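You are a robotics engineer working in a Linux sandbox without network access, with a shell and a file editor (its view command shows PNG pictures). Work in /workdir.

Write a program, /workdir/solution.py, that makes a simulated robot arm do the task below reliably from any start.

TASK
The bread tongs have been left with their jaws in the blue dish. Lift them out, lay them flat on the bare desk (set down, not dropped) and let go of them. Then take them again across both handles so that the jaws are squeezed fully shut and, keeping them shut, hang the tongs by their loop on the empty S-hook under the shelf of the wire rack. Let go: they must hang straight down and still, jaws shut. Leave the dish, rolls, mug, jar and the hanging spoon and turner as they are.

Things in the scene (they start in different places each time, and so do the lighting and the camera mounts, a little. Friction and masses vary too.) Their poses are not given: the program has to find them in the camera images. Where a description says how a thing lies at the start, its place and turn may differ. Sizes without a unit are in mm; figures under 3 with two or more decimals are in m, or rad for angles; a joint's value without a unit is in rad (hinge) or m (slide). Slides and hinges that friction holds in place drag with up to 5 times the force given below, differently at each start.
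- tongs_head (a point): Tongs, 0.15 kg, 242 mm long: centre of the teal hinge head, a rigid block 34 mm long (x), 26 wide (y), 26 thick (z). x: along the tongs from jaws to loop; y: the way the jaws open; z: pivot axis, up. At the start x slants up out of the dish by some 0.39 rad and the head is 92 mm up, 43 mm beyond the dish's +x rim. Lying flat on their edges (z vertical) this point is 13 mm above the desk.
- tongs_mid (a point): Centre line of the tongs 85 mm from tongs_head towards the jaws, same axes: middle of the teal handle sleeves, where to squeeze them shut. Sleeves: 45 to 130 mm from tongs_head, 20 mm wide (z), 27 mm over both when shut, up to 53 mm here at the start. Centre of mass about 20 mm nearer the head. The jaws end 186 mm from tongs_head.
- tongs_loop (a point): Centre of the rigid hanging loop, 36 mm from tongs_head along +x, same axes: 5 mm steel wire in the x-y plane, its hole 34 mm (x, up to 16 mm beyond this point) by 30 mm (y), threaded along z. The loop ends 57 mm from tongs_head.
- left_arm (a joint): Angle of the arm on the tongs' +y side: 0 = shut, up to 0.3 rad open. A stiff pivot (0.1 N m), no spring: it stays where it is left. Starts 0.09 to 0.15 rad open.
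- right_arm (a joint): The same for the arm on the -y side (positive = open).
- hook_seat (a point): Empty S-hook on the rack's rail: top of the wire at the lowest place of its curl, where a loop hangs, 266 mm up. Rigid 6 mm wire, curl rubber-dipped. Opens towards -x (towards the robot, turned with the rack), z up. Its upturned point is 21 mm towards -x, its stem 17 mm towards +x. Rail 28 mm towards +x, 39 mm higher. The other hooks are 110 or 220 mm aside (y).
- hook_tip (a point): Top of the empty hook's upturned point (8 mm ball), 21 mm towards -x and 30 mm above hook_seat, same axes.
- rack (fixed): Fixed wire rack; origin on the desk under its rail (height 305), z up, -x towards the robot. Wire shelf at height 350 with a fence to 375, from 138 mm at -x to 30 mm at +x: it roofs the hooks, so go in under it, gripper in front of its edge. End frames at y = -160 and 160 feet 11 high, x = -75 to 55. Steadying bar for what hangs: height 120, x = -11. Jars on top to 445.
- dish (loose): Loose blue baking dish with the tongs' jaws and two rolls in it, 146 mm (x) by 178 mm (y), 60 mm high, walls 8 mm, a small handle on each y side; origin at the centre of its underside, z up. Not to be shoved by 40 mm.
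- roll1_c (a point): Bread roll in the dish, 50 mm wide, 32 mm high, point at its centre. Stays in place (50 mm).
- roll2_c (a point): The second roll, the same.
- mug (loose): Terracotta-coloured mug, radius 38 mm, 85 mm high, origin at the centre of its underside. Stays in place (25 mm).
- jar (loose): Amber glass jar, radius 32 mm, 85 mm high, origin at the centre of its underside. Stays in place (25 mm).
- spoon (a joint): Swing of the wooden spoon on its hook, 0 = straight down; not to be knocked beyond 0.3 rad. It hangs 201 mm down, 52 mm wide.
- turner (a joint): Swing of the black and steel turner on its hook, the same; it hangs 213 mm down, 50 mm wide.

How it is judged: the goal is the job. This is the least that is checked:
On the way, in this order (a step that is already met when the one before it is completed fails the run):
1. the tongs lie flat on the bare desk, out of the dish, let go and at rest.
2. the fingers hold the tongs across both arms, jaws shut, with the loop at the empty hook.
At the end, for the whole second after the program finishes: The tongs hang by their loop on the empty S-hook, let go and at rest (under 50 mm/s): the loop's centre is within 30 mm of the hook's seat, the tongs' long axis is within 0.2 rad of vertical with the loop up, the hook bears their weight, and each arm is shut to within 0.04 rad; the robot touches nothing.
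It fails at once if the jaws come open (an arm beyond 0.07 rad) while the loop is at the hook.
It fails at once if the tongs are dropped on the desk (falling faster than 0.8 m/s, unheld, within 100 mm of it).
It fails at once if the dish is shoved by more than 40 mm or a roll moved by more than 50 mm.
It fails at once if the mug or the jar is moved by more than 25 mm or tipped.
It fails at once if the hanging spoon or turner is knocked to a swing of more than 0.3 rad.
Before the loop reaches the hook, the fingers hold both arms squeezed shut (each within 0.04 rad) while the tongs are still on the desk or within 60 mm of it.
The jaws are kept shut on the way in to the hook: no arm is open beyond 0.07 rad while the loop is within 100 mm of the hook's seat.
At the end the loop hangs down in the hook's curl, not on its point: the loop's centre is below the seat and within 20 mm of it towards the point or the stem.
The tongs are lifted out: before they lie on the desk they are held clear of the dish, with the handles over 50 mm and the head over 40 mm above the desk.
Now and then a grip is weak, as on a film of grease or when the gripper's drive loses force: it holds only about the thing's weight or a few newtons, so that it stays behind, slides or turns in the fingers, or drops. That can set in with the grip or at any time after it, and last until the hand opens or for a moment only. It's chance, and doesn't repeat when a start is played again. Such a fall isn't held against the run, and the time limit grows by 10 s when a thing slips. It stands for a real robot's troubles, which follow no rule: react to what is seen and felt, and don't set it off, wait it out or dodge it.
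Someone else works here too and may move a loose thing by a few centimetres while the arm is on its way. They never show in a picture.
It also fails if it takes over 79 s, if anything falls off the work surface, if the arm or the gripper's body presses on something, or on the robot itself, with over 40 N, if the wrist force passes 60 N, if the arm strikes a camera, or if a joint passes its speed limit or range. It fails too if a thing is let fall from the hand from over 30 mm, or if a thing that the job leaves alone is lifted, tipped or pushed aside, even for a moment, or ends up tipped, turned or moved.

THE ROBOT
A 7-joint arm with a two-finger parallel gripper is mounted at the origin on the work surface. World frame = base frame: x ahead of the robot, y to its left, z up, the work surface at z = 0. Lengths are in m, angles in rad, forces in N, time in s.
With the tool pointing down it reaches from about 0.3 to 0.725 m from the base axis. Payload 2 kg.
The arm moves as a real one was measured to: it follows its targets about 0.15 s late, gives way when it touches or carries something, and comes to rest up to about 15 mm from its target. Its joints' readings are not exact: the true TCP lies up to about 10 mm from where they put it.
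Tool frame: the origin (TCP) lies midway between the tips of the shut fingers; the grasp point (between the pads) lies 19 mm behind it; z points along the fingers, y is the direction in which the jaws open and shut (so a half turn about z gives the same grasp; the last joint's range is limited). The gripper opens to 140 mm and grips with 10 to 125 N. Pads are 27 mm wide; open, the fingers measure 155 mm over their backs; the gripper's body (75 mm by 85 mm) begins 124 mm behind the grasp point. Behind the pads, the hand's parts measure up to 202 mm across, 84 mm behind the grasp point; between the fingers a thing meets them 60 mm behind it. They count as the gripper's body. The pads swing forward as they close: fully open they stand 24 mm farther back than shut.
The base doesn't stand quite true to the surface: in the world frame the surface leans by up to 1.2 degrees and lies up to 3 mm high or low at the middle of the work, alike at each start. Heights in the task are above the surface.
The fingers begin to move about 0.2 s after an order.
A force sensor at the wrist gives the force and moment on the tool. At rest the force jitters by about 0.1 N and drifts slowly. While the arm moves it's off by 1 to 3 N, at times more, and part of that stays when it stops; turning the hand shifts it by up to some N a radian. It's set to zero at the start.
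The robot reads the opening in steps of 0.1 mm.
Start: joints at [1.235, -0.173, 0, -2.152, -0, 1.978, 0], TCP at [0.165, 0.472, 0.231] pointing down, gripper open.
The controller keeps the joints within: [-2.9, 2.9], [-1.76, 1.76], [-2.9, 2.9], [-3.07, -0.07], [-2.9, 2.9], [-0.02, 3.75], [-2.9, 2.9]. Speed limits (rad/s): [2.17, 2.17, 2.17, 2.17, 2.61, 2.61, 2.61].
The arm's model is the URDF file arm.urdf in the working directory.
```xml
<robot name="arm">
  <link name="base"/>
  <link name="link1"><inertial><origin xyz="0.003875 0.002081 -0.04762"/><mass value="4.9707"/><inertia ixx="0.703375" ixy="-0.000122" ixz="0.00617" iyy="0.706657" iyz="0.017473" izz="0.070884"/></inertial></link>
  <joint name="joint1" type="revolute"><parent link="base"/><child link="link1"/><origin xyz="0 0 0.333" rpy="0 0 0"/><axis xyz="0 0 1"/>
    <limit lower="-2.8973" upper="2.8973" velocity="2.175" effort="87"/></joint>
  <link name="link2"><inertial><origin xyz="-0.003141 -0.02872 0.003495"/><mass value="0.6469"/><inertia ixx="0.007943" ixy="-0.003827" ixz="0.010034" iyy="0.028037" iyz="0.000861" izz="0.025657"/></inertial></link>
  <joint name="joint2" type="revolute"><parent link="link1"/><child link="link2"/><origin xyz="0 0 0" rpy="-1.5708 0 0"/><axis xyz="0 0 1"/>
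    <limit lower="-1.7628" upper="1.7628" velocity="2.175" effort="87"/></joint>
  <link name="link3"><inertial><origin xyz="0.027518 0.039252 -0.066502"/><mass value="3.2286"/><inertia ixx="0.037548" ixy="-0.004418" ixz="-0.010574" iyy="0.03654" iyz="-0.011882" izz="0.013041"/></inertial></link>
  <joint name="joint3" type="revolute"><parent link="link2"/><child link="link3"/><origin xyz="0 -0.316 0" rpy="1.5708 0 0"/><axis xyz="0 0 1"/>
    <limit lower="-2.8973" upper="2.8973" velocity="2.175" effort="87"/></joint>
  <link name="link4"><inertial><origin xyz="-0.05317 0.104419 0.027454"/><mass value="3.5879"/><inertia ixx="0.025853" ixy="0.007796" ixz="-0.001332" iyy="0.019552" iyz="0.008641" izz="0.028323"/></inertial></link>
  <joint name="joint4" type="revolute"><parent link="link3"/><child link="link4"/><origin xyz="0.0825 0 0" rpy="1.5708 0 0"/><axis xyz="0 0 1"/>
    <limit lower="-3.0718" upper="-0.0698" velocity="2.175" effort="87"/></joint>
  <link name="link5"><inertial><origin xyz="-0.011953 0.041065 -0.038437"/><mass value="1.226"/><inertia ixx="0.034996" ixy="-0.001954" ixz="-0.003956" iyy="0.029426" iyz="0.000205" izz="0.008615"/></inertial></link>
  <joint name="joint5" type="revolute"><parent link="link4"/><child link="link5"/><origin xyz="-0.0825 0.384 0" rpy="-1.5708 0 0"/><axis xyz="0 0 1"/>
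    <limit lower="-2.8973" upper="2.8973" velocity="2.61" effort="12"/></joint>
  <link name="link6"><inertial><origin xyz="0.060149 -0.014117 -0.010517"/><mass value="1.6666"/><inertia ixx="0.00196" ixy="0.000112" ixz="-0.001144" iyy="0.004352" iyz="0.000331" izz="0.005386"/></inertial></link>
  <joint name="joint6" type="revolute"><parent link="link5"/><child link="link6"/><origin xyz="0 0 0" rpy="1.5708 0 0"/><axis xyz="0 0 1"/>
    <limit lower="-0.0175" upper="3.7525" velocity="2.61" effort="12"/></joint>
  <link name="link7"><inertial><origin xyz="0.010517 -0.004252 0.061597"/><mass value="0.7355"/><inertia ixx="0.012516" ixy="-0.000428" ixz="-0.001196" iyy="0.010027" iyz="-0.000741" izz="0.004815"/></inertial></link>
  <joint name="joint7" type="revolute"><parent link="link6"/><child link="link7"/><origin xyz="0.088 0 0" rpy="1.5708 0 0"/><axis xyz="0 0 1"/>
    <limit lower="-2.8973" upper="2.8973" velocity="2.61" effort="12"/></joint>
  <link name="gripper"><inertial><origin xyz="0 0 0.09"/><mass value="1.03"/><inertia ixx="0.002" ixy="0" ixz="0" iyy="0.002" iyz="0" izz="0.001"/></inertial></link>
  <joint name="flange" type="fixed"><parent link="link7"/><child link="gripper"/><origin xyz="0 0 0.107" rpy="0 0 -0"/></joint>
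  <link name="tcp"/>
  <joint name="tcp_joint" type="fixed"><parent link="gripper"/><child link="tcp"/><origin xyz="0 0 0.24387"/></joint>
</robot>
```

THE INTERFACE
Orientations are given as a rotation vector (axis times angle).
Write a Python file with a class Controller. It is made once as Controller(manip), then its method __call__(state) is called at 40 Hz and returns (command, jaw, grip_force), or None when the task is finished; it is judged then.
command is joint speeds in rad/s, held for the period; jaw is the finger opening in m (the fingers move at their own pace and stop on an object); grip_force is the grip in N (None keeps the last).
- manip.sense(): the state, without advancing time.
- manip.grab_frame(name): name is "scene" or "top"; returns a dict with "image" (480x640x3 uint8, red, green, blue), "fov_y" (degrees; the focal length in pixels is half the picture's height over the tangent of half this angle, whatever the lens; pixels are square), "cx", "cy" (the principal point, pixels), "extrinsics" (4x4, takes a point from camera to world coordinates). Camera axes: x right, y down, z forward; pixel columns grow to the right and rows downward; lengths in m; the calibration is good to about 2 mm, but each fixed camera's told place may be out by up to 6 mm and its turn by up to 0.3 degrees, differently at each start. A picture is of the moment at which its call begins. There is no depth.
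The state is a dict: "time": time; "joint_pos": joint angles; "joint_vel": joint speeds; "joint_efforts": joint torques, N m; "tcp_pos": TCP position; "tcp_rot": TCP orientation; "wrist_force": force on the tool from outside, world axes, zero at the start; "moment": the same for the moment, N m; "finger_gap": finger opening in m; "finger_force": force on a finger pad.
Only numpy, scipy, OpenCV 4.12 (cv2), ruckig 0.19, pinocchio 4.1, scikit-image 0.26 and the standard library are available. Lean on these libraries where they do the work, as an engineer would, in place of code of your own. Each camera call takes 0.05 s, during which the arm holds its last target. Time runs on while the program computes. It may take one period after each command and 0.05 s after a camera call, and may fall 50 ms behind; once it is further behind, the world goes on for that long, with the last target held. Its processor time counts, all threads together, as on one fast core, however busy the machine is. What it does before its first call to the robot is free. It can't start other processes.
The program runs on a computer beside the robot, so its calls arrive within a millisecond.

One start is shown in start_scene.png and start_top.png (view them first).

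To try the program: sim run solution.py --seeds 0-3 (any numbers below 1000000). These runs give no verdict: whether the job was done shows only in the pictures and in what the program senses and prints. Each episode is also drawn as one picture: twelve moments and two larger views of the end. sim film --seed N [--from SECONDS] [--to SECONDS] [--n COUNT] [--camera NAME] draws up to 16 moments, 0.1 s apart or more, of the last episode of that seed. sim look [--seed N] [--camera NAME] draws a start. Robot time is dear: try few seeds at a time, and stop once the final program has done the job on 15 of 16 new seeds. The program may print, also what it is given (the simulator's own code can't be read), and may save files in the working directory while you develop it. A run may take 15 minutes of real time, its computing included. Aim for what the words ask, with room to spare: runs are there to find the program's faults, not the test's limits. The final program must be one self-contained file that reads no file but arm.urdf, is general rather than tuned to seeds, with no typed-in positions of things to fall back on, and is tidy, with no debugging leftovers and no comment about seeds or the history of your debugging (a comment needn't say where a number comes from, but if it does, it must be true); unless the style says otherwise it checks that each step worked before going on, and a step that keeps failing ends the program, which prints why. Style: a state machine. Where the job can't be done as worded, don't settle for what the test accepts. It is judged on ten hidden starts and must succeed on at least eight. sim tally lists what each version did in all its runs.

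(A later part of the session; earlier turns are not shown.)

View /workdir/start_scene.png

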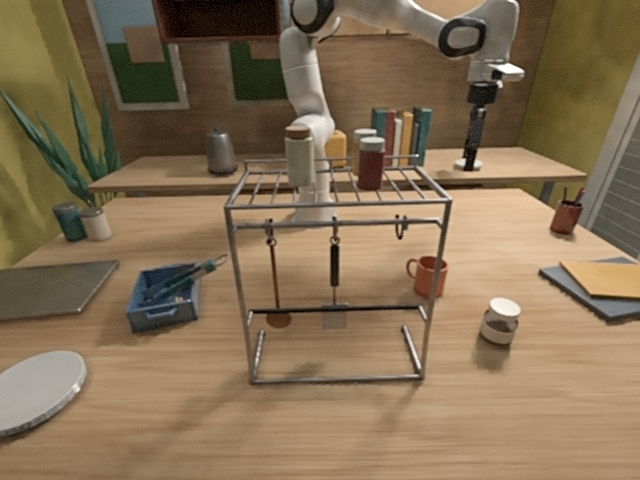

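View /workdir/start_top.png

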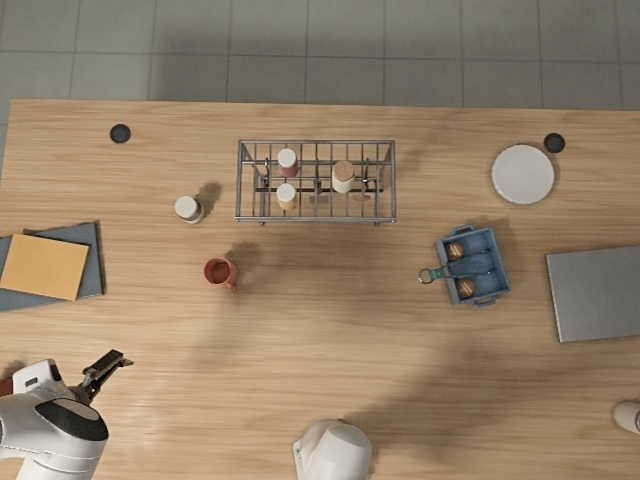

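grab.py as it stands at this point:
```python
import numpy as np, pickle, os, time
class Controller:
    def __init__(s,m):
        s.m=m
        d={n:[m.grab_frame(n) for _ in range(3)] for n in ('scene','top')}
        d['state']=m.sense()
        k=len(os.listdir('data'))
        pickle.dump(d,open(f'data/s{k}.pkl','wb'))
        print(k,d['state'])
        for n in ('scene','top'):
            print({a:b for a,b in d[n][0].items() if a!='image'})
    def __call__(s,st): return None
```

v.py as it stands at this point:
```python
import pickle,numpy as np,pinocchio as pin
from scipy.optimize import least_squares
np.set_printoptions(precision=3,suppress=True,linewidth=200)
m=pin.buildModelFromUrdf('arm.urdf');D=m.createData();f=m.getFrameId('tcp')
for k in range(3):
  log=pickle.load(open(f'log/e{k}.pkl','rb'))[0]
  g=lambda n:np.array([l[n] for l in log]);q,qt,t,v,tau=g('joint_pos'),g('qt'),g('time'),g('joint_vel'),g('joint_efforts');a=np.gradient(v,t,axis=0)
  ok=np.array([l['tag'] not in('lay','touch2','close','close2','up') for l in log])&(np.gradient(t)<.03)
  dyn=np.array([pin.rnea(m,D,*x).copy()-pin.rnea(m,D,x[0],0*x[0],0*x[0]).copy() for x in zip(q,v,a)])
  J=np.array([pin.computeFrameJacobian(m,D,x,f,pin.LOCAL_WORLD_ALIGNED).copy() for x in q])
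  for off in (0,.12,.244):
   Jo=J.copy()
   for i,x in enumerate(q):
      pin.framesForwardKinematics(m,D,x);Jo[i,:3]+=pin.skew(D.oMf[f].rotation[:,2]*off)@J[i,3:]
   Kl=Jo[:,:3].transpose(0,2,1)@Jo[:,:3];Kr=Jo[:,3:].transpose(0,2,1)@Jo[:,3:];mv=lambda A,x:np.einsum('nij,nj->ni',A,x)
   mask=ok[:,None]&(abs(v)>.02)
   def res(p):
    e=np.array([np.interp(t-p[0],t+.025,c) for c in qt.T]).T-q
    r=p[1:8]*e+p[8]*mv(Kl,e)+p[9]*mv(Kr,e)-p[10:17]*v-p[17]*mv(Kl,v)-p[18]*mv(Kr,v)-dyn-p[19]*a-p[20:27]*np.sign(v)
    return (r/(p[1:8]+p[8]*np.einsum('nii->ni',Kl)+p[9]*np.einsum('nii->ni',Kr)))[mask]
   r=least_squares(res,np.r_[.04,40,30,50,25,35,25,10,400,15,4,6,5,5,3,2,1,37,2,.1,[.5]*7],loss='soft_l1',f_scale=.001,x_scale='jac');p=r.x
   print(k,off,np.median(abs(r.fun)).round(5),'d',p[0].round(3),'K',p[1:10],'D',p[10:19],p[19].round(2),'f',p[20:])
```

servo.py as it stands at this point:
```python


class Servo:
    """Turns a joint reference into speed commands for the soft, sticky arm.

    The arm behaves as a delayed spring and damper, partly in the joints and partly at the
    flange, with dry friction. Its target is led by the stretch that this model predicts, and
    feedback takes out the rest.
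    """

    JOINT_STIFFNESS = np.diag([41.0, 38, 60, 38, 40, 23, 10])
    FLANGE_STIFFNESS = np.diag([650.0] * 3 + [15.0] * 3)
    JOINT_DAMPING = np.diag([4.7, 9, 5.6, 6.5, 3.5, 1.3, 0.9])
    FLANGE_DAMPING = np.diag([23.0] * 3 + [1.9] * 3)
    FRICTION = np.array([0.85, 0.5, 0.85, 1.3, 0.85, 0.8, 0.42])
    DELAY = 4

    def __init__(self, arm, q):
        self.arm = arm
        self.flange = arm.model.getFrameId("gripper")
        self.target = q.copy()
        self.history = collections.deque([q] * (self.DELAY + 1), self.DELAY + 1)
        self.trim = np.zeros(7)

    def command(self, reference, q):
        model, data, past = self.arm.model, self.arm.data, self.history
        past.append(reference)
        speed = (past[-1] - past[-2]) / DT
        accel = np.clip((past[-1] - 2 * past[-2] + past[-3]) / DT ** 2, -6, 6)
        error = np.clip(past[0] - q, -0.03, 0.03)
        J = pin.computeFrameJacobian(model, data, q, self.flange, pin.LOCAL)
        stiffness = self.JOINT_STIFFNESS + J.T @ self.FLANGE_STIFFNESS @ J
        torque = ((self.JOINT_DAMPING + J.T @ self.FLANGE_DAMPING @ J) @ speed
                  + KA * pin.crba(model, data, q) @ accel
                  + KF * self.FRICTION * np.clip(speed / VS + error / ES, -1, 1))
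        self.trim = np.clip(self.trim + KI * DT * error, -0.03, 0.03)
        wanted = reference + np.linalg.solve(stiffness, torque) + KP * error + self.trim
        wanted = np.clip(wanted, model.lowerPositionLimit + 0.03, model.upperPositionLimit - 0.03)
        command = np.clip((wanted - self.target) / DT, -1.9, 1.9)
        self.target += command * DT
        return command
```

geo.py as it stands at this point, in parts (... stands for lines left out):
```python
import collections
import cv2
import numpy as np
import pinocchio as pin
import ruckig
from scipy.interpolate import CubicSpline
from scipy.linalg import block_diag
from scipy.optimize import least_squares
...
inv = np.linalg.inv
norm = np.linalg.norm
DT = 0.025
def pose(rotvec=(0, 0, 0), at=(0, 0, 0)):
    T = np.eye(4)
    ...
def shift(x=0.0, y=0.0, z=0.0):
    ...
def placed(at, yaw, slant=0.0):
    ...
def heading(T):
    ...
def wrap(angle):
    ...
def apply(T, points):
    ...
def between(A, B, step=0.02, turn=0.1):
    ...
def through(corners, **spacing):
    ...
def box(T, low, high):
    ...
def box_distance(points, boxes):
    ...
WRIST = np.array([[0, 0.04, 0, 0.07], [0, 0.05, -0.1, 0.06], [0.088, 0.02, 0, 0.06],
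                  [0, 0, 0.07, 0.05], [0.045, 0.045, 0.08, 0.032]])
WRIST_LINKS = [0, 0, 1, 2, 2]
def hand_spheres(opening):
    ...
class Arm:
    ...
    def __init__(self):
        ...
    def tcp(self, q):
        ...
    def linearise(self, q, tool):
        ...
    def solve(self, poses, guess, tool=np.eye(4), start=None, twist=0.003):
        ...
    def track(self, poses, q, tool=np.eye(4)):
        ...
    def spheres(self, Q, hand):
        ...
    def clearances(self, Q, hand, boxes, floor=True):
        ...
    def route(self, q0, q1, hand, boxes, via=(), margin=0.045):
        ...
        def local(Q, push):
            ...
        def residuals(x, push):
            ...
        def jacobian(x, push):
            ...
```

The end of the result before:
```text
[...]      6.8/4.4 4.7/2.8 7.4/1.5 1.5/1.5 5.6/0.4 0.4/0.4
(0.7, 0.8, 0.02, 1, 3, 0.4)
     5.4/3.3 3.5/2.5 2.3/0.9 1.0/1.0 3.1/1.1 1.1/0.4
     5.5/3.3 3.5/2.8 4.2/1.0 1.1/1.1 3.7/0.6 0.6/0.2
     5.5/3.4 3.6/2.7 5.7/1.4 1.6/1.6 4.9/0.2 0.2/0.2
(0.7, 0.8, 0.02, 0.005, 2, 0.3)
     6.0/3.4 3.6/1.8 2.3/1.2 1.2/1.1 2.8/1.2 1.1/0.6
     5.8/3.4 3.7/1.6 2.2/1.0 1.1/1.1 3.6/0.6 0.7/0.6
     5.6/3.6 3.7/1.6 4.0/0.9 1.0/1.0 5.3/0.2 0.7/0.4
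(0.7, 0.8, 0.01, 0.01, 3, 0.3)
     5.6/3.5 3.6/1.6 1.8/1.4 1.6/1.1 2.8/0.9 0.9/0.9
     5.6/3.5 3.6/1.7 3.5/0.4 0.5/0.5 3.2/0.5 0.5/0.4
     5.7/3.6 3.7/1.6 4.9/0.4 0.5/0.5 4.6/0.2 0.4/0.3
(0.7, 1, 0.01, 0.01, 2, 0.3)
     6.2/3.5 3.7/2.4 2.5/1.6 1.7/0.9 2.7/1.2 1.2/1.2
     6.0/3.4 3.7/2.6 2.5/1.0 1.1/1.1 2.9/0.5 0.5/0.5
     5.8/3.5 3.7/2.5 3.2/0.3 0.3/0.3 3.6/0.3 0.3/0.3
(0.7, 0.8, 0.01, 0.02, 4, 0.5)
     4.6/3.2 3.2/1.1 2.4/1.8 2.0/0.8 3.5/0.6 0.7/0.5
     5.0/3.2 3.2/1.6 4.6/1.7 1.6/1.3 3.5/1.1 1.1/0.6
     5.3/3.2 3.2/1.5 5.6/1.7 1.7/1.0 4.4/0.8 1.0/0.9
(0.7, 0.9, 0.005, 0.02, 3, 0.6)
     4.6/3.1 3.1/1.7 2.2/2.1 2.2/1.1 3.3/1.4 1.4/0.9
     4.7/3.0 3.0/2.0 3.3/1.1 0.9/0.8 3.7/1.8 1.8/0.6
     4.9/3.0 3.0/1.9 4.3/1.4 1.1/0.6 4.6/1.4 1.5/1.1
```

```bash
cd /workdir; sed -i 's/KA \* pin/0.7 * pin/; s/KF \* self.FRICTION \* np.clip(speed \/ VS + error \/ ES/0.9 * self.FRICTION * np.clip((speed + error) \/ 0.01/; s/KI \* DT/3 * DT/; s/KP \* error/0.35 * error/' servo.py
cat > vis.py <<'E'


# ---------------------------------------------------------------- pictures

def sample(image, pixels):
    """Bilinear samples of an image at pixels of shape (n, ..., 2)."""
    grid = pixels.astype(np.float32).reshape(len(pixels), -1, 2)
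    values = cv2.remap(image, grid, None, cv2.INTER_LINEAR, borderMode=cv2.BORDER_REPLICATE)
    return values.reshape(pixels.shape[:-1] + image.shape[2:])


def unit(vectors):
    return vectors / (norm(vectors, axis=-1, keepdims=True) + 1e-12)


class View:
    """A picture with its camera. `hidden` marks the pixels that the rack covers."""

    def __init__(self, frame, camera=None, hidden=None):
        self.rgb = frame["image"].astype(np.float32)
        self.grey = cv2.cvtColor(self.rgb, cv2.COLOR_RGB2GRAY)
        self.focal = len(self.grey) / 2 / np.tan(np.radians(frame["fov_y"]) / 2)
        self.centre = np.array([frame["cx"], frame["cy"]]) - 0.5
        self.camera = np.array(frame["extrinsics"]) if camera is None else camera
        self.hidden = np.zeros_like(self.grey) if hidden is None else hidden

    def project(self, points, camera=None):
        camera = self.camera if camera is None else camera
        local = (points - camera[:3, 3]) @ camera[:3, :3]
        return local[..., :2] / local[..., 2:] * self.focal + self.centre

    def lift(self, pixel, height):
        """The point at `height` that is seen at `pixel`."""
        ray = self.camera[:3, :3] @ np.r_[(pixel - self.centre) / self.focal, 1]
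        return self.camera[:3, 3] + ray * (height - self.camera[2, 3]) / ray[2]

    def plan(self, image, xs, ys, height):
        """The image resampled on a level grid."""
        return sample(image, self.project(np.stack(np.broadcast_arrays(xs[:, None], ys, height), -1)))

    def pixel_size(self, points):
        return (points - self.camera[:3, 3]) @ self.camera[:3, 2] / self.focal

    def match(self, points, tangents, radii, reach):
        """Finds edges (radius 0) and wires across the given lines: pixels, normals, weights."""
        pixels = self.project(points)
        along = unit(self.project(points + 0.002 * tangents) - pixels)
        normals = along[:, ::-1] * [1, -1]
        half = np.where(radii > 0, np.maximum(radii / self.pixel_size(points), 0.9), 0)[:, None]
        offsets = np.arange(-reach, reach + 0.01, 0.25)

        def profile(across):
            line = pixels[:, None] + normals[:, None] * (offsets + across)[..., None]
            return sum(sample(self.grey, line + k * along[:, None]) for k in (-1, 0, 1)) / 3

        strength = np.sqrt(np.abs((profile(half + 0.7) - profile(half - 0.7))
                                  * (profile(0.7 - half) - profile(-0.7 - half))))
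        strength *= np.exp(-0.5 * (offsets / reach) ** 2)
        best = strength.argmax(1)
        found = pixels + normals * offsets[best, None]
        weights = np.clip(strength.max(1) / 15, 0, 1) * (best > 0) * (best < len(offsets) - 1)
        return found, normals, weights * (1 - sample(self.hidden, found))

    @functools.cached_property
    def chroma(self):
        smooth = cv2.GaussianBlur(self.rgb, (0, 0), 1.2)
        return cv2.split(smooth / (cv2.transform(smooth, np.ones((1, 3)))[..., None] + 20))

    @functools.cached_property
    def teal(self):
        red, green, blue = self.chroma
        return np.clip(np.minimum(0.6 * (green - red) + 0.012, green - blue + 0.03) / 0.04, 0, 1)

    @functools.cached_property
    def edges(self):
        """Edge strength in each of eight directions, beyond that of the surroundings."""
        level = np.log(self.grey + 25)
        dx, dy = (cv2.Sobel(level, cv2.CV_32F, *d, scale=1 / 8) for d in ((1, 0), (0, 1)))
        size, angle = cv2.cartToPolar(dx, dy)
        size = np.clip(size / 0.08 - 0.15, 0, 1) * (1 - self.hidden)
        cos, sin = cv2.polarToCart(None, 2 * angle)
        maps = [size * np.maximum(cos * float(np.cos(a)) + sin * float(np.sin(a)), 0) ** 2
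                for a in np.arange(8) * np.pi / 4]
        return np.array([cv2.GaussianBlur(m, (0, 0), 1.1) - 0.7 * cv2.blur(m, (13, 13)) for m in maps])


def fit_matches(misses, x, prior, spread, scale):
    """Minimises pixel misses, robustly, with a Gaussian prior on the parameters."""
    def residuals(x):
        r = misses(x)
        return np.r_[np.sign(r) * scale * np.sqrt(np.log1p((r / scale) ** 2)), (x - prior) / spread]

    return least_squares(residuals, x, x_scale=np.minimum(spread, 0.02), max_nfev=5).x


def spaced(start, end, step):
    """Evenly spaced points on a line, and its direction."""
    start, end = np.array(start, float), np.array(end, float)
    count = max(2, round(norm(end - start) / step))
    return start + (np.arange(count)[:, None] + 0.5) / count * (end - start), unit(end - start)


# ---------------------------------------------------------------- the rack

SHELF_HEIGHT = 0.35
SEAT = np.array([-0.028, 0, 0.266])
HOOKS = (-0.11, 0.0, 0.11)
RACK_WIRES = (
    [((x, -0.16, z), (x, 0.16, z), r) for x, z, r in
     ((0.03, 0.35, 0.004), (-0.138, 0.35, 0.004), (-0.138, 0.374, 0.003),
      (0, 0.305, 0.004), (-0.011, 0.12, 0.004), (0.055, 0.003, 0.004))]
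    + [((x0, y, z0), (x1, y, z1), r) for y in (-0.16, 0.16) for x0, z0, x1, z1, r in
       ((-0.138, 0.35, 0.03, 0.35, 0.004), (0.051, 0.0055, 0.03, 0.35, 0.005),
        (-0.075, 0.0055, 0.055, 0.0055, 0.0055))]
    + [((-0.138, y, 0.35), (0.03, y, 0.35), 0.002) for y in 0.032 * np.arange(-4, 5)])


def search_rack(top):
    """Rough pose of the rack, from the pattern of its shelf in the top picture."""
    grey, step, half = top.grey.astype(np.uint8), 0.003, 70
    thin = np.minimum(cv2.absdiff(grey, cv2.medianBlur(grey, 13)), 30).astype(np.float32)
    xs, ys = np.arange(0.25, 1.05, step), np.arange(-0.55, 0.55, step)
    plan = cv2.GaussianBlur(top.plan(thin, xs, ys, SHELF_HEIGHT), (0, 0), 1)
    found = []
    for yaw in np.arange(-0.6, 0.6, 0.025):
        pattern = np.zeros((2 * half + 1,) * 2, np.float32)
        for start, end, radius in RACK_WIRES:
            if start[2] == end[2] == SHELF_HEIGHT:
                ends = apply(pose((0, 0, yaw)), [start, end])[:, 1::-1] / step + half
                cv2.line(pattern, *np.round(ends * 16).astype(int).tolist(), radius, shift=4)
        pattern = cv2.GaussianBlur(pattern, (0, 0), 1)
        pattern -= cv2.GaussianBlur(pattern, (0, 0), 4)
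        _, score, _, (j, i) = cv2.minMaxLoc(cv2.matchTemplate(plan, pattern / norm(pattern), cv2.TM_CCORR))
        found.append((score, xs[i + half], ys[j + half], yaw))
    _, x, y, yaw = max(found)
    return placed((x, y, 0), yaw)


def fit_rack(views):
    """Pose of the rack and the share of its wires seen. Corrects the views' cameras to agree."""
    rough, told = search_rack(views[0]), [view.camera for view in views]
    lines = [(*spaced(start, end, 0.012), radius) for start, end, radius in RACK_WIRES]
    points = np.vstack([p for p, _, _ in lines])
    tangents = np.vstack([np.tile(t, (len(p), 1)) for p, t, _ in lines])
    radii = np.concatenate([np.full(len(p), r) for p, _, r in lines])
    spread = np.r_[0.012, 0.012, 1, 1, 1, 0.006, ([0.003] * 3 + [0.0035] * 3) * 2]

    def frames(x):
        return [T @ pose(*d) for T, d in zip([rough] + told, x.reshape(3, 2, 3))]

    def misses(x):
        rack, *cameras = frames(x)
        return np.concatenate([((view.project(apply(rack, points), camera) - found) * normals).sum(1) * weights
                               for view, camera, (found, normals, weights) in zip(views, cameras, matches)])

    x, rack = np.zeros(18), rough
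    for reach in (9, 6, 3, 2):
        matches = [view.match(apply(rack, points), tangents @ rack[:3, :3].T, radii, r)
                   for view, r in zip(views, (min(reach, 4), reach))]
        x = fit_matches(misses, x, 0, spread, reach / 4)
        rack, views[0].camera, views[1].camera = frames(x)
    weights = np.concatenate([weights for _, _, weights in matches])
    return rack, np.mean((weights > 0.3) & (np.abs(misses(x)) < weights))


def find_empty_hook(scene, rack):
    """Sideways place of the hook under which no dark handle hangs, and how clear the case is."""
    contrasts = []
    for y in HOOKS:
        strip = [[[SEAT[0], y + side, z] for z in np.arange(0.16, 0.235, 0.003)]
                 for side in (-0.017, -0.002, 0, 0.002, 0.017)]
        grey = sample(scene.grey, scene.project(apply(rack, strip)))
        contrasts.append(np.median(np.minimum(grey[0], grey[-1]) / grey[1:-1].min(0)))
    empty, second = np.argsort(contrasts)[:2]
    return HOOKS[empty], contrasts[second] / contrasts[empty]


def rack_cover(view, rack, taken):
    """Mask of the pixels covered by the rack's wires and by the things on the hooks `taken`."""
    hanging = [((SEAT[0], y, top), (SEAT[0], y, bottom), radius) for y in taken
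               for top, bottom, radius in ((0.31, 0.12, 0.008), (0.1, 0.085, 0.028))]
    mask = np.zeros_like(view.grey)
    for start, end, radius in RACK_WIRES + hanging:
        ends = apply(rack, [start, end])
        width = round(2 * radius / view.pixel_size(ends.mean(0)) + 1.5)
        cv2.line(mask, *np.round(view.project(ends) * 16).astype(int).tolist(), 1, width, shift=4)
    return mask


# ---------------------------------------------------------------- the tongs

LOOP = shift(0.036)
JAW_END = -0.186


class Outline:
    """Points on the tongs' edges and on the wire of their loop."""

    def __init__(self):
        rows = [(0, (0.0365 + 0.018 * np.cos(a), 0.0175 * np.sin(a), 0), (-np.sin(a), np.cos(a), 0),
                 np.zeros(3), np.zeros(3), 0.0025) for a in np.linspace(-2.1, 2.1, 20)]

        def block(arm, start, end, width, height, step, axes):
            way = np.subtract(end, start)
            T = placed((*np.add(start, way / 2), 0), np.arctan2(way[1], way[0]))
            half = T[:3, :3].T * np.array([norm(way), width, height])[:, None] / 2
            for axis, a, b in itertools.product(axes, (-1, 1), (-1, 1)):
                one, other = a * half[axis - 1], b * half[axis - 2]
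                middle = T[:3, 3] + one + other
                points, tangent = spaced(middle - half[axis], middle + half[axis], step)
                rows.extend((arm, p, tangent, one, other, 0) for p in points)

        block(0, (-0.017, 0), (0.017, 0), 0.026, 0.026, 0.007, (0, 1, 2))
        for arm in (-1, 1):
            block(arm, (-0.130, arm * 0.0105), (-0.045, arm * 0.0105), 0.006, 0.020, 0.012, (0, 2))
            block(arm, (-0.045, arm * 0.011), (-0.020, arm * 0.011), 0.003, 0.017, 0.012, (0,))
            block(arm, (JAW_END, arm * 0.0015), (-0.153, arm * 0.012), 0.003, 0.026, 0.012, (0, 2))
        self.arm, self.point, self.tangent, self.face, self.other_face, self.radius = map(np.array, zip(*rows))
        self.teal = np.array([[x, y, 0] for x in (-0.009, 0, 0.009) for y in (-0.006, 0.006)]
                             + [[x, y, 0] for x in (-0.06, -0.09, -0.12) for y in (-0.0105, 0.0105)])

    @staticmethod
    def opened(points, arm, angles):
        turn = np.where(arm > 0, -angles[0], np.where(arm < 0, angles[1], 0))
        x, y, z = points.T
        return np.stack([x * np.cos(turn) - y * np.sin(turn), x * np.sin(turn) + y * np.cos(turn), z], -1)

    def showing(self, poses, view):
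        """Which points lie on the silhouette, for each of the poses."""
        eye = np.einsum("nij,ni->nj", poses[:, :3, :3], view.camera[:3, 3] - poses[:, :3, 3])
        return ((eye @ self.face.T) * (eye @ self.other_face.T) < 0) | (self.radius > 0)

    def score(self, poses, angles, views):
        """How well each of the poses explains the pictures: about 0 for chance, 1 for a fine fit."""
        teal_arm = np.sign(self.teal[:, 1]) * (self.teal[:, 0] < -0.02)
        points, total = self.opened(self.point, self.arm, angles), np.zeros(len(poses))
        cloud = np.vstack([points, points + 0.002 * self.tangent, self.opened(self.teal, teal_arm, angles)])
        cloud = np.c_[cloud, np.ones(len(cloud))].T.astype(np.float32)
        count = len(points)
        for view in views:
            x, y, z = ((inv(view.camera) @ poses)[:, :3].astype(np.float32) @ cloud).transpose(1, 0, 2)
            u, v = x / z * np.float32(view.focal), y / z * np.float32(view.focal)
            du, dv = (w[:, count:2 * count] - w[:, :count] for w in (u, v))
            across = np.rint(np.arctan2(du, -dv) * (8 / np.pi)).astype(np.int32) & 7
            rows, columns = (np.clip(w + np.float32(c + 0.5), 0, size - 1).astype(np.int32)
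                             for w, c, size in zip((v, u), view.centre[::-1], view.grey.shape))
            showing = self.showing(poses, view)
            edges = view.edges[across, rows[:, :count], columns[:, :count]]
            total += 1.6 * (edges * showing).sum(1) / showing.sum(1)
            total += 0.2 * view.teal[rows[:, 2 * count:], columns[:, 2 * count:]].mean(1)
        return total

    def refine(self, rough, angles, views, spread, reaches=(4, 3, 2, 2)):
        """Fits pose and arm angles; `spread` is that of the turn, shift and angles from `rough`."""
        def misses(x):
            points = apply(rough @ pose(x[:3], x[3:6]), self.opened(self.point, self.arm, x[6:]))
            return np.concatenate([((view.project(points[used]) - found) * normals).sum(1) * weights
                                   for view, used, (found, normals, weights) in matches])

        prior = np.r_[np.zeros(6), angles]
        x, T = prior, rough
        for reach in reaches:
            points, matches = apply(T, self.opened(self.point, self.arm, x[6:])), []
            for view in views:
                used = self.showing(T[None], view)[0]
                matches.append((view, used, view.match(
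                    points[used], self.tangent[used] @ T[:3, :3].T, self.radius[used], reach)))
            x = fit_matches(misses, x, prior, spread, reach / 3)
            T = rough @ pose(x[:3], x[3:6])
        return Sighting(self.score(T[None], x[6:], views)[0], T, x[6:])

    def best(self, poses, openings, views, spread, tries):
        """Refines the most promising distinct poses and returns the winner."""
        poses = np.array(poses)
        scores = np.array([self.score(poses, (a, a), views) for a in openings])
        marks = poses @ np.array([[0.036, 0, 0, 1], [-0.15, 0, 0, 1], [0, 0, 0.01, 1]]).T
        results = []
        for _ in range(tries):
            k, i = np.unravel_index(scores.argmax(), scores.shape)
            results.append(self.refine(poses[i], (openings[k],) * 2, views, spread))
            scores[:, norm(marks - marks[i], axis=1).max(1) < 0.008] = -1
        return max(results, key=lambda sighting: sighting.score)


Sighting = collections.namedtuple("Sighting", "score pose angles")
OUTLINE = Outline()

# Head height and slant of tongs that lie flat, lean out of the dish, lie on it or are propped up.
RESTS = [(0.013, 0), (0.092, 0.39), (0.073, 0), (0.013, -0.5)] + [
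    (0.013 - JAW_END * np.sin(slant), slant) for slant in (0.2, 0.65, 0.95, 1.25)]


def find_loose_tongs(views):
    """Looks for the tongs at rest anywhere in reach, starting from teal spots in the top picture."""
    top = views[0]
    spots = cv2.blur(top.teal, (9, 9))
    heads = []
    for row, column in peak_local_max(spots, min_distance=6, threshold_abs=0.08):
        pixel = np.array([column, row], float)
        x, y, _ = top.lift(pixel, 0.05)
        if x > 0.1 and 0.2 < np.hypot(x, y) < 0.78 and abs(y) < 0.55:
            heads.append(pixel)
    if not heads:
        return Sighting(0, np.eye(4), np.zeros(2))
    turns = np.array([pose((0, 0, yaw)) for yaw in np.arange(0, 2 * np.pi, 0.1)])
    rests = [(h, pose((0, -slant, 0))) for h, slant in RESTS] + [(0.018, pose((np.pi / 2, 0, 0)))]
    poses = np.concatenate([shift(*top.lift(pixel, height)) @ turns @ rest
                            for pixel in heads[:5] for height, rest in rests])
    spread = np.array([0.1, 0.1, 0.1, 0.01, 0.01, 0.01, 0.05, 0.05])
    score, T, angles = OUTLINE.best(poses, (0, 0.12), views, spread, 5)
    return OUTLINE.refine(T, angles, views, spread)


def find_held_tongs(views, expected, grip):
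    """Looks for shut tongs between the pads, however they may have slid or turned there.

    `expected` is their pose if they have not, and `grip` the grasp point in their frame.
    """
    spread = np.array([0.015, 0.03, 0.015, 0.01, 0.01, 0.01, 0.01, 0.01])
    near = [expected @ shift(*d) for d in itertools.product(np.arange(-4, 5) * 0.003, repeat=3)]
    sighting = OUTLINE.best(near, (0,), views, spread, 3)
    turns = np.array([shift(*grip) @ pose((0, a, 0)) @ shift(*-grip) for a in np.arange(-2, 2, 0.07)])
    slid = np.concatenate([expected @ turns @ shift(x, 0, z)
                           for x in np.arange(-0.115, 0.07, 0.006) for z in (-0.008, 0, 0.008)])
    spread[1] = 0.1
    other = OUTLINE.best(slid, (0,), views, spread, 3)
    return other if other.score > 1.15 * sighting.score else sighting
E
sed -i 's/^import collections/import collections\nimport functools\nimport itertools\n/; s/^from scipy.optimize import least_squares/from scipy.optimize import least_squares\nfrom skimage.feature import peak_local_max/' geo.py
cat > tv.py <<'E'
exec(open('geo.py').read()+open('vis.py').read())
import pickle,time,sys
np.set_printoptions(precision=3,suppress=True,linewidth=200)
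def setup(fr):
    V=[View(fr[c][0]) for c in('top','scene')];R,seen=fit_rack(V)
    D=R@pose((0,0,-heading(R)));D=D@shift(*apply(inv(D),[0,0,0])[:2]);R=inv(D)@R
    for v in V: v.camera=inv(D)@v.camera
    y,c=find_empty_hook(V[1],R)
    for v in V: v.hidden=rack_cover(v,R,[h for h in HOOKS if h!=y])
    return V,R,D,(round(seen,2),y,round(c,2))
def draw(V,s,label='',z=3,w=130):
    o=[]
    for v in V:
        P=apply(s.pose,OUTLINE.opened(OUTLINE.point,OUTLINE.arm,s.angles))[OUTLINE.showing(s.pose[None],v)[0]];uv=v.project(P);c=np.round(v.project(apply(s.pose,[-.06,0,0])))
        im=cv2.resize(cv2.getRectSubPix(v.rgb[:,:,::-1].copy(),(w+1,w+1),c.tolist()),None,fx=z,fy=z,interpolation=cv2.INTER_CUBIC).clip(0,255).astype(np.uint8)
        for p in (uv-c+w/2+.5)*z-.5: cv2.circle(im,np.round(p).astype(int).tolist(),1,(0,0,255),-1)
        cv2.putText(im,f'{label} {s.score:.2f}',(5,20),0,.6,(0,255,255),2);o.append(im)
    return np.vstack(o)
def sheet(ims,name,n=5):
    ims=ims+[ims[0]*0]*(-len(ims)%n);cv2.imwrite(f'pics/{name}.png',np.vstack([np.hstack(ims[i:i+n]) for i in range(0,len(ims),n)]))
def ypr(T): return np.array([heading(T),np.arcsin(T[2,0]),np.arcsin(T[2,1])])
if __name__=='__main__':
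  ims=[]
  for k in range(12):
    t=time.process_time();V,R,D,info=setup(pickle.load(open(f'data/s{k}.pkl','rb')));t1=time.process_time();s=find_loose_tongs(V)
    print(k,info,round(s.score,2),s.pose[:3,3],ypr(s.pose),s.angles,round(t1-t,2),round(time.process_time()-t1,2));ims.append(draw(V,s,k,w=100))
  sheet(ims,'a',6);ims=[]
  for k in range(3):
    log,sh,me=pickle.load(open(f'log/e{k}.pkl','rb'));V0,R,D,info=setup(sh['start'][0])
    for n in('hover1','lift1','laid','hover2','lift2','pre0','pre1','pre2','pre3','pre4'):
        V=[View(sh[n][0][c][0],v.camera,v.hidden) for c,v in zip(('top','scene'),V0)];T=inv(D)@me['D']@sh[n][1];t=time.process_time()
        if n[:3] in('hov','lai'): s=find_loose_tongs(V);x=''
        else:
            G=me['G1' if n=='lift1' else 'G2'];E=T@inv(G);s=find_held_tongs(V,E,G[:3,3]);d=inv(E)@s.pose;x=(d@LOOP-LOOP)[:3,3]*1e3,pin.log3(d[:3,:3])
        print(k,n,round(s.score,2),s.pose[:3,3],ypr(s.pose),s.angles,x,round(time.process_time()-t,2))
        if k<2 and n not in('pre1','pre3','pre2','lift2'): ims.append(draw(V,s,n,w=110))
  sheet(ims,'b',6)
E
OMP_NUM_THREADS=1 python tv.py
```

View /workdir/pics/a.png

View /workdir/pics/b.png

```text
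0 (np.float64(0.8), 0.0, np.float32(1.43)) 0.97 [ 0.393 -0.243  0.089] [ 1.479  0.4   -0.061] [0.148 0.132] 0.35 0.66
1 (np.float64(0.83), 0.11, np.float32(1.2)) 1.01 [ 0.439 -0.321  0.088] [ 1.614  0.387 -0.067] [0.173 0.119] 0.31 0.57
2 (np.float64(0.8), 0.11, np.float32(3.53)) 1.0 [ 0.471 -0.311  0.089] [ 1.846  0.402 -0.032] [0.144 0.099] 0.31 0.59
3 (np.float64(0.78), 0.0, np.float32(2.76)) 1.02 [ 0.446 -0.269  0.087] [ 1.814  0.39  -0.016] [0.13  0.084] 0.3 0.57
4 (np.float64(0.8), 0.0, np.float32(2.78)) 0.95 [ 0.394 -0.327  0.09 ] [ 1.485  0.408 -0.088] [0.185 0.122] 0.29 0.55
5 (np.float64(0.8), -0.11, np.float32(3.11)) 0.99 [ 0.5   -0.262  0.089] [ 1.424  0.406 -0.09 ] [0.168 0.096] 0.28 0.53
6 (np.float64(0.78), 0.0, np.float32(2.44)) 0.89 [ 0.438 -0.243  0.09 ] [ 1.638  0.397 -0.049] [0.126 0.126] 0.3 0.48
7 (np.float64(0.77), 0.11, np.float32(1.77)) 0.91 [ 0.45  -0.269  0.088] [ 1.537  0.392 -0.032] [0.151 0.126] 0.28 0.53
8 (np.float64(0.77), 0.0, np.float32(1.54)) 0.89 [ 0.406 -0.287  0.089] [ 1.79   0.404 -0.037] [0.113 0.116] 0.33 0.45
9 (np.float64(0.78), -0.11, np.float32(2.94)) 0.93 [ 0.448 -0.177  0.089] [ 1.527  0.407 -0.067] [0.135 0.106] 0.33 0.57
10 (np.float64(0.81), 0.0, np.float32(1.73)) 0.92 [ 0.399 -0.274  0.089] [ 1.737  0.387 -0.025] [0.107 0.095] 0.32 0.57
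11 (np.float64(0.8), -0.11, np.float32(4.49)) 0.99 [ 0.409 -0.205  0.09 ] [ 1.545  0.425 -0.093] [0.152 0.072] 0.32 0.57
0 hover1 0.94 [ 0.471 -0.312  0.089] [ 1.846  0.398 -0.025] [0.159 0.099]  0.62
0 lift1 0.7 [ 0.47  -0.307  0.175] [ 1.86   0.872 -0.022] [-0.003 -0.001] (array([-8.503,  2.093,  3.757]), array([-0.001, -0.499, -0.009])) 0.7
0 laid 0.81 [ 0.346 -0.028  0.015] [ 1.554  0.001 -0.02 ] [0.082 0.142]  0.53
0 hover2 0.55 [ 0.419 -0.373  0.016] [ 0.514 -0.047  1.326] [-0.008 -0.01 ]  0.51
0 lift2 0.43 [ 0.338 -0.021  0.212] [ 1.587  0.015 -0.014] [-0.009 -0.003] (array([-5.901,  7.132, -0.191]), array([-0.004, -0.008,  0.007])) 0.57
0 pre0 0.75 [0.469 0.207 0.26 ] [ 0.209  0.948 -0.006] [-0.002 -0.002] (array([-10.633,   1.89 ,   3.683]), array([ 0.005,  0.005, -0.005])) 0.54
0 pre1 0.77 [0.465 0.205 0.269] [0.311 0.76  0.02 ] [-0.002 -0.001] (array([-11.957,   3.264,   2.215]), array([ 0.005,  0.015, -0.007])) 0.56
0 pre2 0.76 [0.498 0.202 0.224] [0.207 0.978 0.004] [-0.003 -0.004] (array([-11.701,   1.203,   5.604]), array([ 0.001, -0.003, -0.011])) 0.59
0 pre3 0.67 [0.524 0.205 0.221] [0.125 1.296 0.029] [0.005 0.001] (array([-11.023,  -2.705,   5.631]), array([-0.006,  0.011, -0.016])) 0.62
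0 pre4 0.58 [0.548 0.206 0.271] [0.252 0.939 0.009] [ 0.    -0.004] (array([-12.577,   1.888,   3.535]), array([ 0.003,  0.011, -0.012])) 0.59
1 hover1 0.92 [ 0.395 -0.327  0.09 ] [ 1.495  0.406 -0.073] [0.181 0.1  ]  0.62
1 lift1 0.9 [ 0.404 -0.326  0.185] [ 1.635  0.394 -0.049] [-0.008 -0.   ] (array([-3.693, -3.988, -2.247]), array([-0.007, -0.016,  0.022])) 0.69
1 laid 0.85 [ 0.344 -0.028  0.014] [1.485 0.005 0.056] [0.106 0.125]  0.57
1 hover2 0.44 [ 0.33  -0.372  0.007] [ 0.499 -0.112  1.338] [-0.006 -0.017]  0.57
1 lift2 0.63 [ 0.346 -0.02   0.214] [ 1.566  0.02  -0.017] [-0.005 -0.014] (array([-4.451, -1.681,  1.747]), array([-0.007, -0.012, -0.016])) 0.52
1 pre0 0.89 [0.488 0.075 0.257] [0.094 0.934 0.018] [ 0.004 -0.009] (array([-12.511,   0.632,   2.196]), array([ 0.002,  0.013, -0.032])) 0.6
1 pre1 0.8 [0.486 0.074 0.274] [0.158 0.779 0.022] [ 0.002 -0.008] (array([-8.308,  1.366,  5.837]), array([-0.002, -0.005, -0.027])) 0.54
1 pre2 1.01 [0.519 0.077 0.222] [0.024 0.957 0.028] [ 0.005 -0.009] (array([-13.478,   0.523,   2.303]), array([-0.003,  0.017, -0.034])) 0.53
1 pre3 0.88 [0.547 0.082 0.218] [-0.032  1.301  0.03 ] [ 0.003 -0.008] (array([-13.813,  -1.374,   2.464]), array([-0.006,  0.007, -0.031])) 0.61
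1 pre4 0.68 [0.571 0.079 0.271] [0.092 0.956 0.025] [-0.    -0.013] (array([-13.325,   0.359,   2.213]), array([ 0.001, -0.005, -0.031])) 0.59
2 hover1 0.91 [ 0.5   -0.262  0.089] [ 1.422  0.402 -0.09 ] [0.182 0.111]  0.56
2 lift1 0.82 [ 0.503 -0.251  0.191] [ 1.441  0.553 -0.048] [0.007 0.012] (array([1.29 , 0.295, 5.044]), array([-0.005, -0.163,  0.014])) 0.51
2 laid 1.02 [ 0.346 -0.028  0.014] [ 1.543 -0.007 -0.045] [0.098 0.11 ]  0.5
2 hover2 0.5 [ 0.425 -0.3    0.01 ] [ 0.69  -0.12   1.392] [-0.028 -0.019]  0.46
2 lift2 0.49 [ 0.344 -0.085  0.175] [ 1.58  -1.434  0.007] [-0.004  0.003] (array([-111.404,    2.737,  -72.832]), array([0.012, 1.711, 0.014])) 0.5
2 pre0 0.82 [ 0.447 -0.066  0.261] [-0.047  0.946  0.01 ] [-0.003 -0.005] (array([-9.614,  2.407,  2.998]), array([-0.001,  0.005, -0.015])) 0.5
2 pre1 0.78 [ 0.445 -0.06   0.272] [-0.124  0.759  0.012] [-0.007 -0.01 ] (array([-10.154,   2.776,   2.46 ]), array([-0.006,  0.021, -0.016])) 0.58
2 pre2 0.83 [ 0.476 -0.064  0.229] [-0.009  0.995  0.003] [-0.002 -0.003] (array([-7.506,  2.616,  7.925]), array([-0.004, -0.02 , -0.007])) 0.58
2 pre3 0.74 [ 0.507 -0.072  0.227] [0.063 1.313 0.004] [-0.001 -0.005] (array([-2.533, -0.338,  1.929]), array([-0.004, -0.008, -0.01 ])) 0.63
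2 pre4 0.63 [ 0.528 -0.063  0.282] [-0.029  0.977  0.007] [0.002 0.003] (array([-3.732,  3.04 ,  8.652]), array([ 0.001, -0.027, -0.004])) 0.53
```

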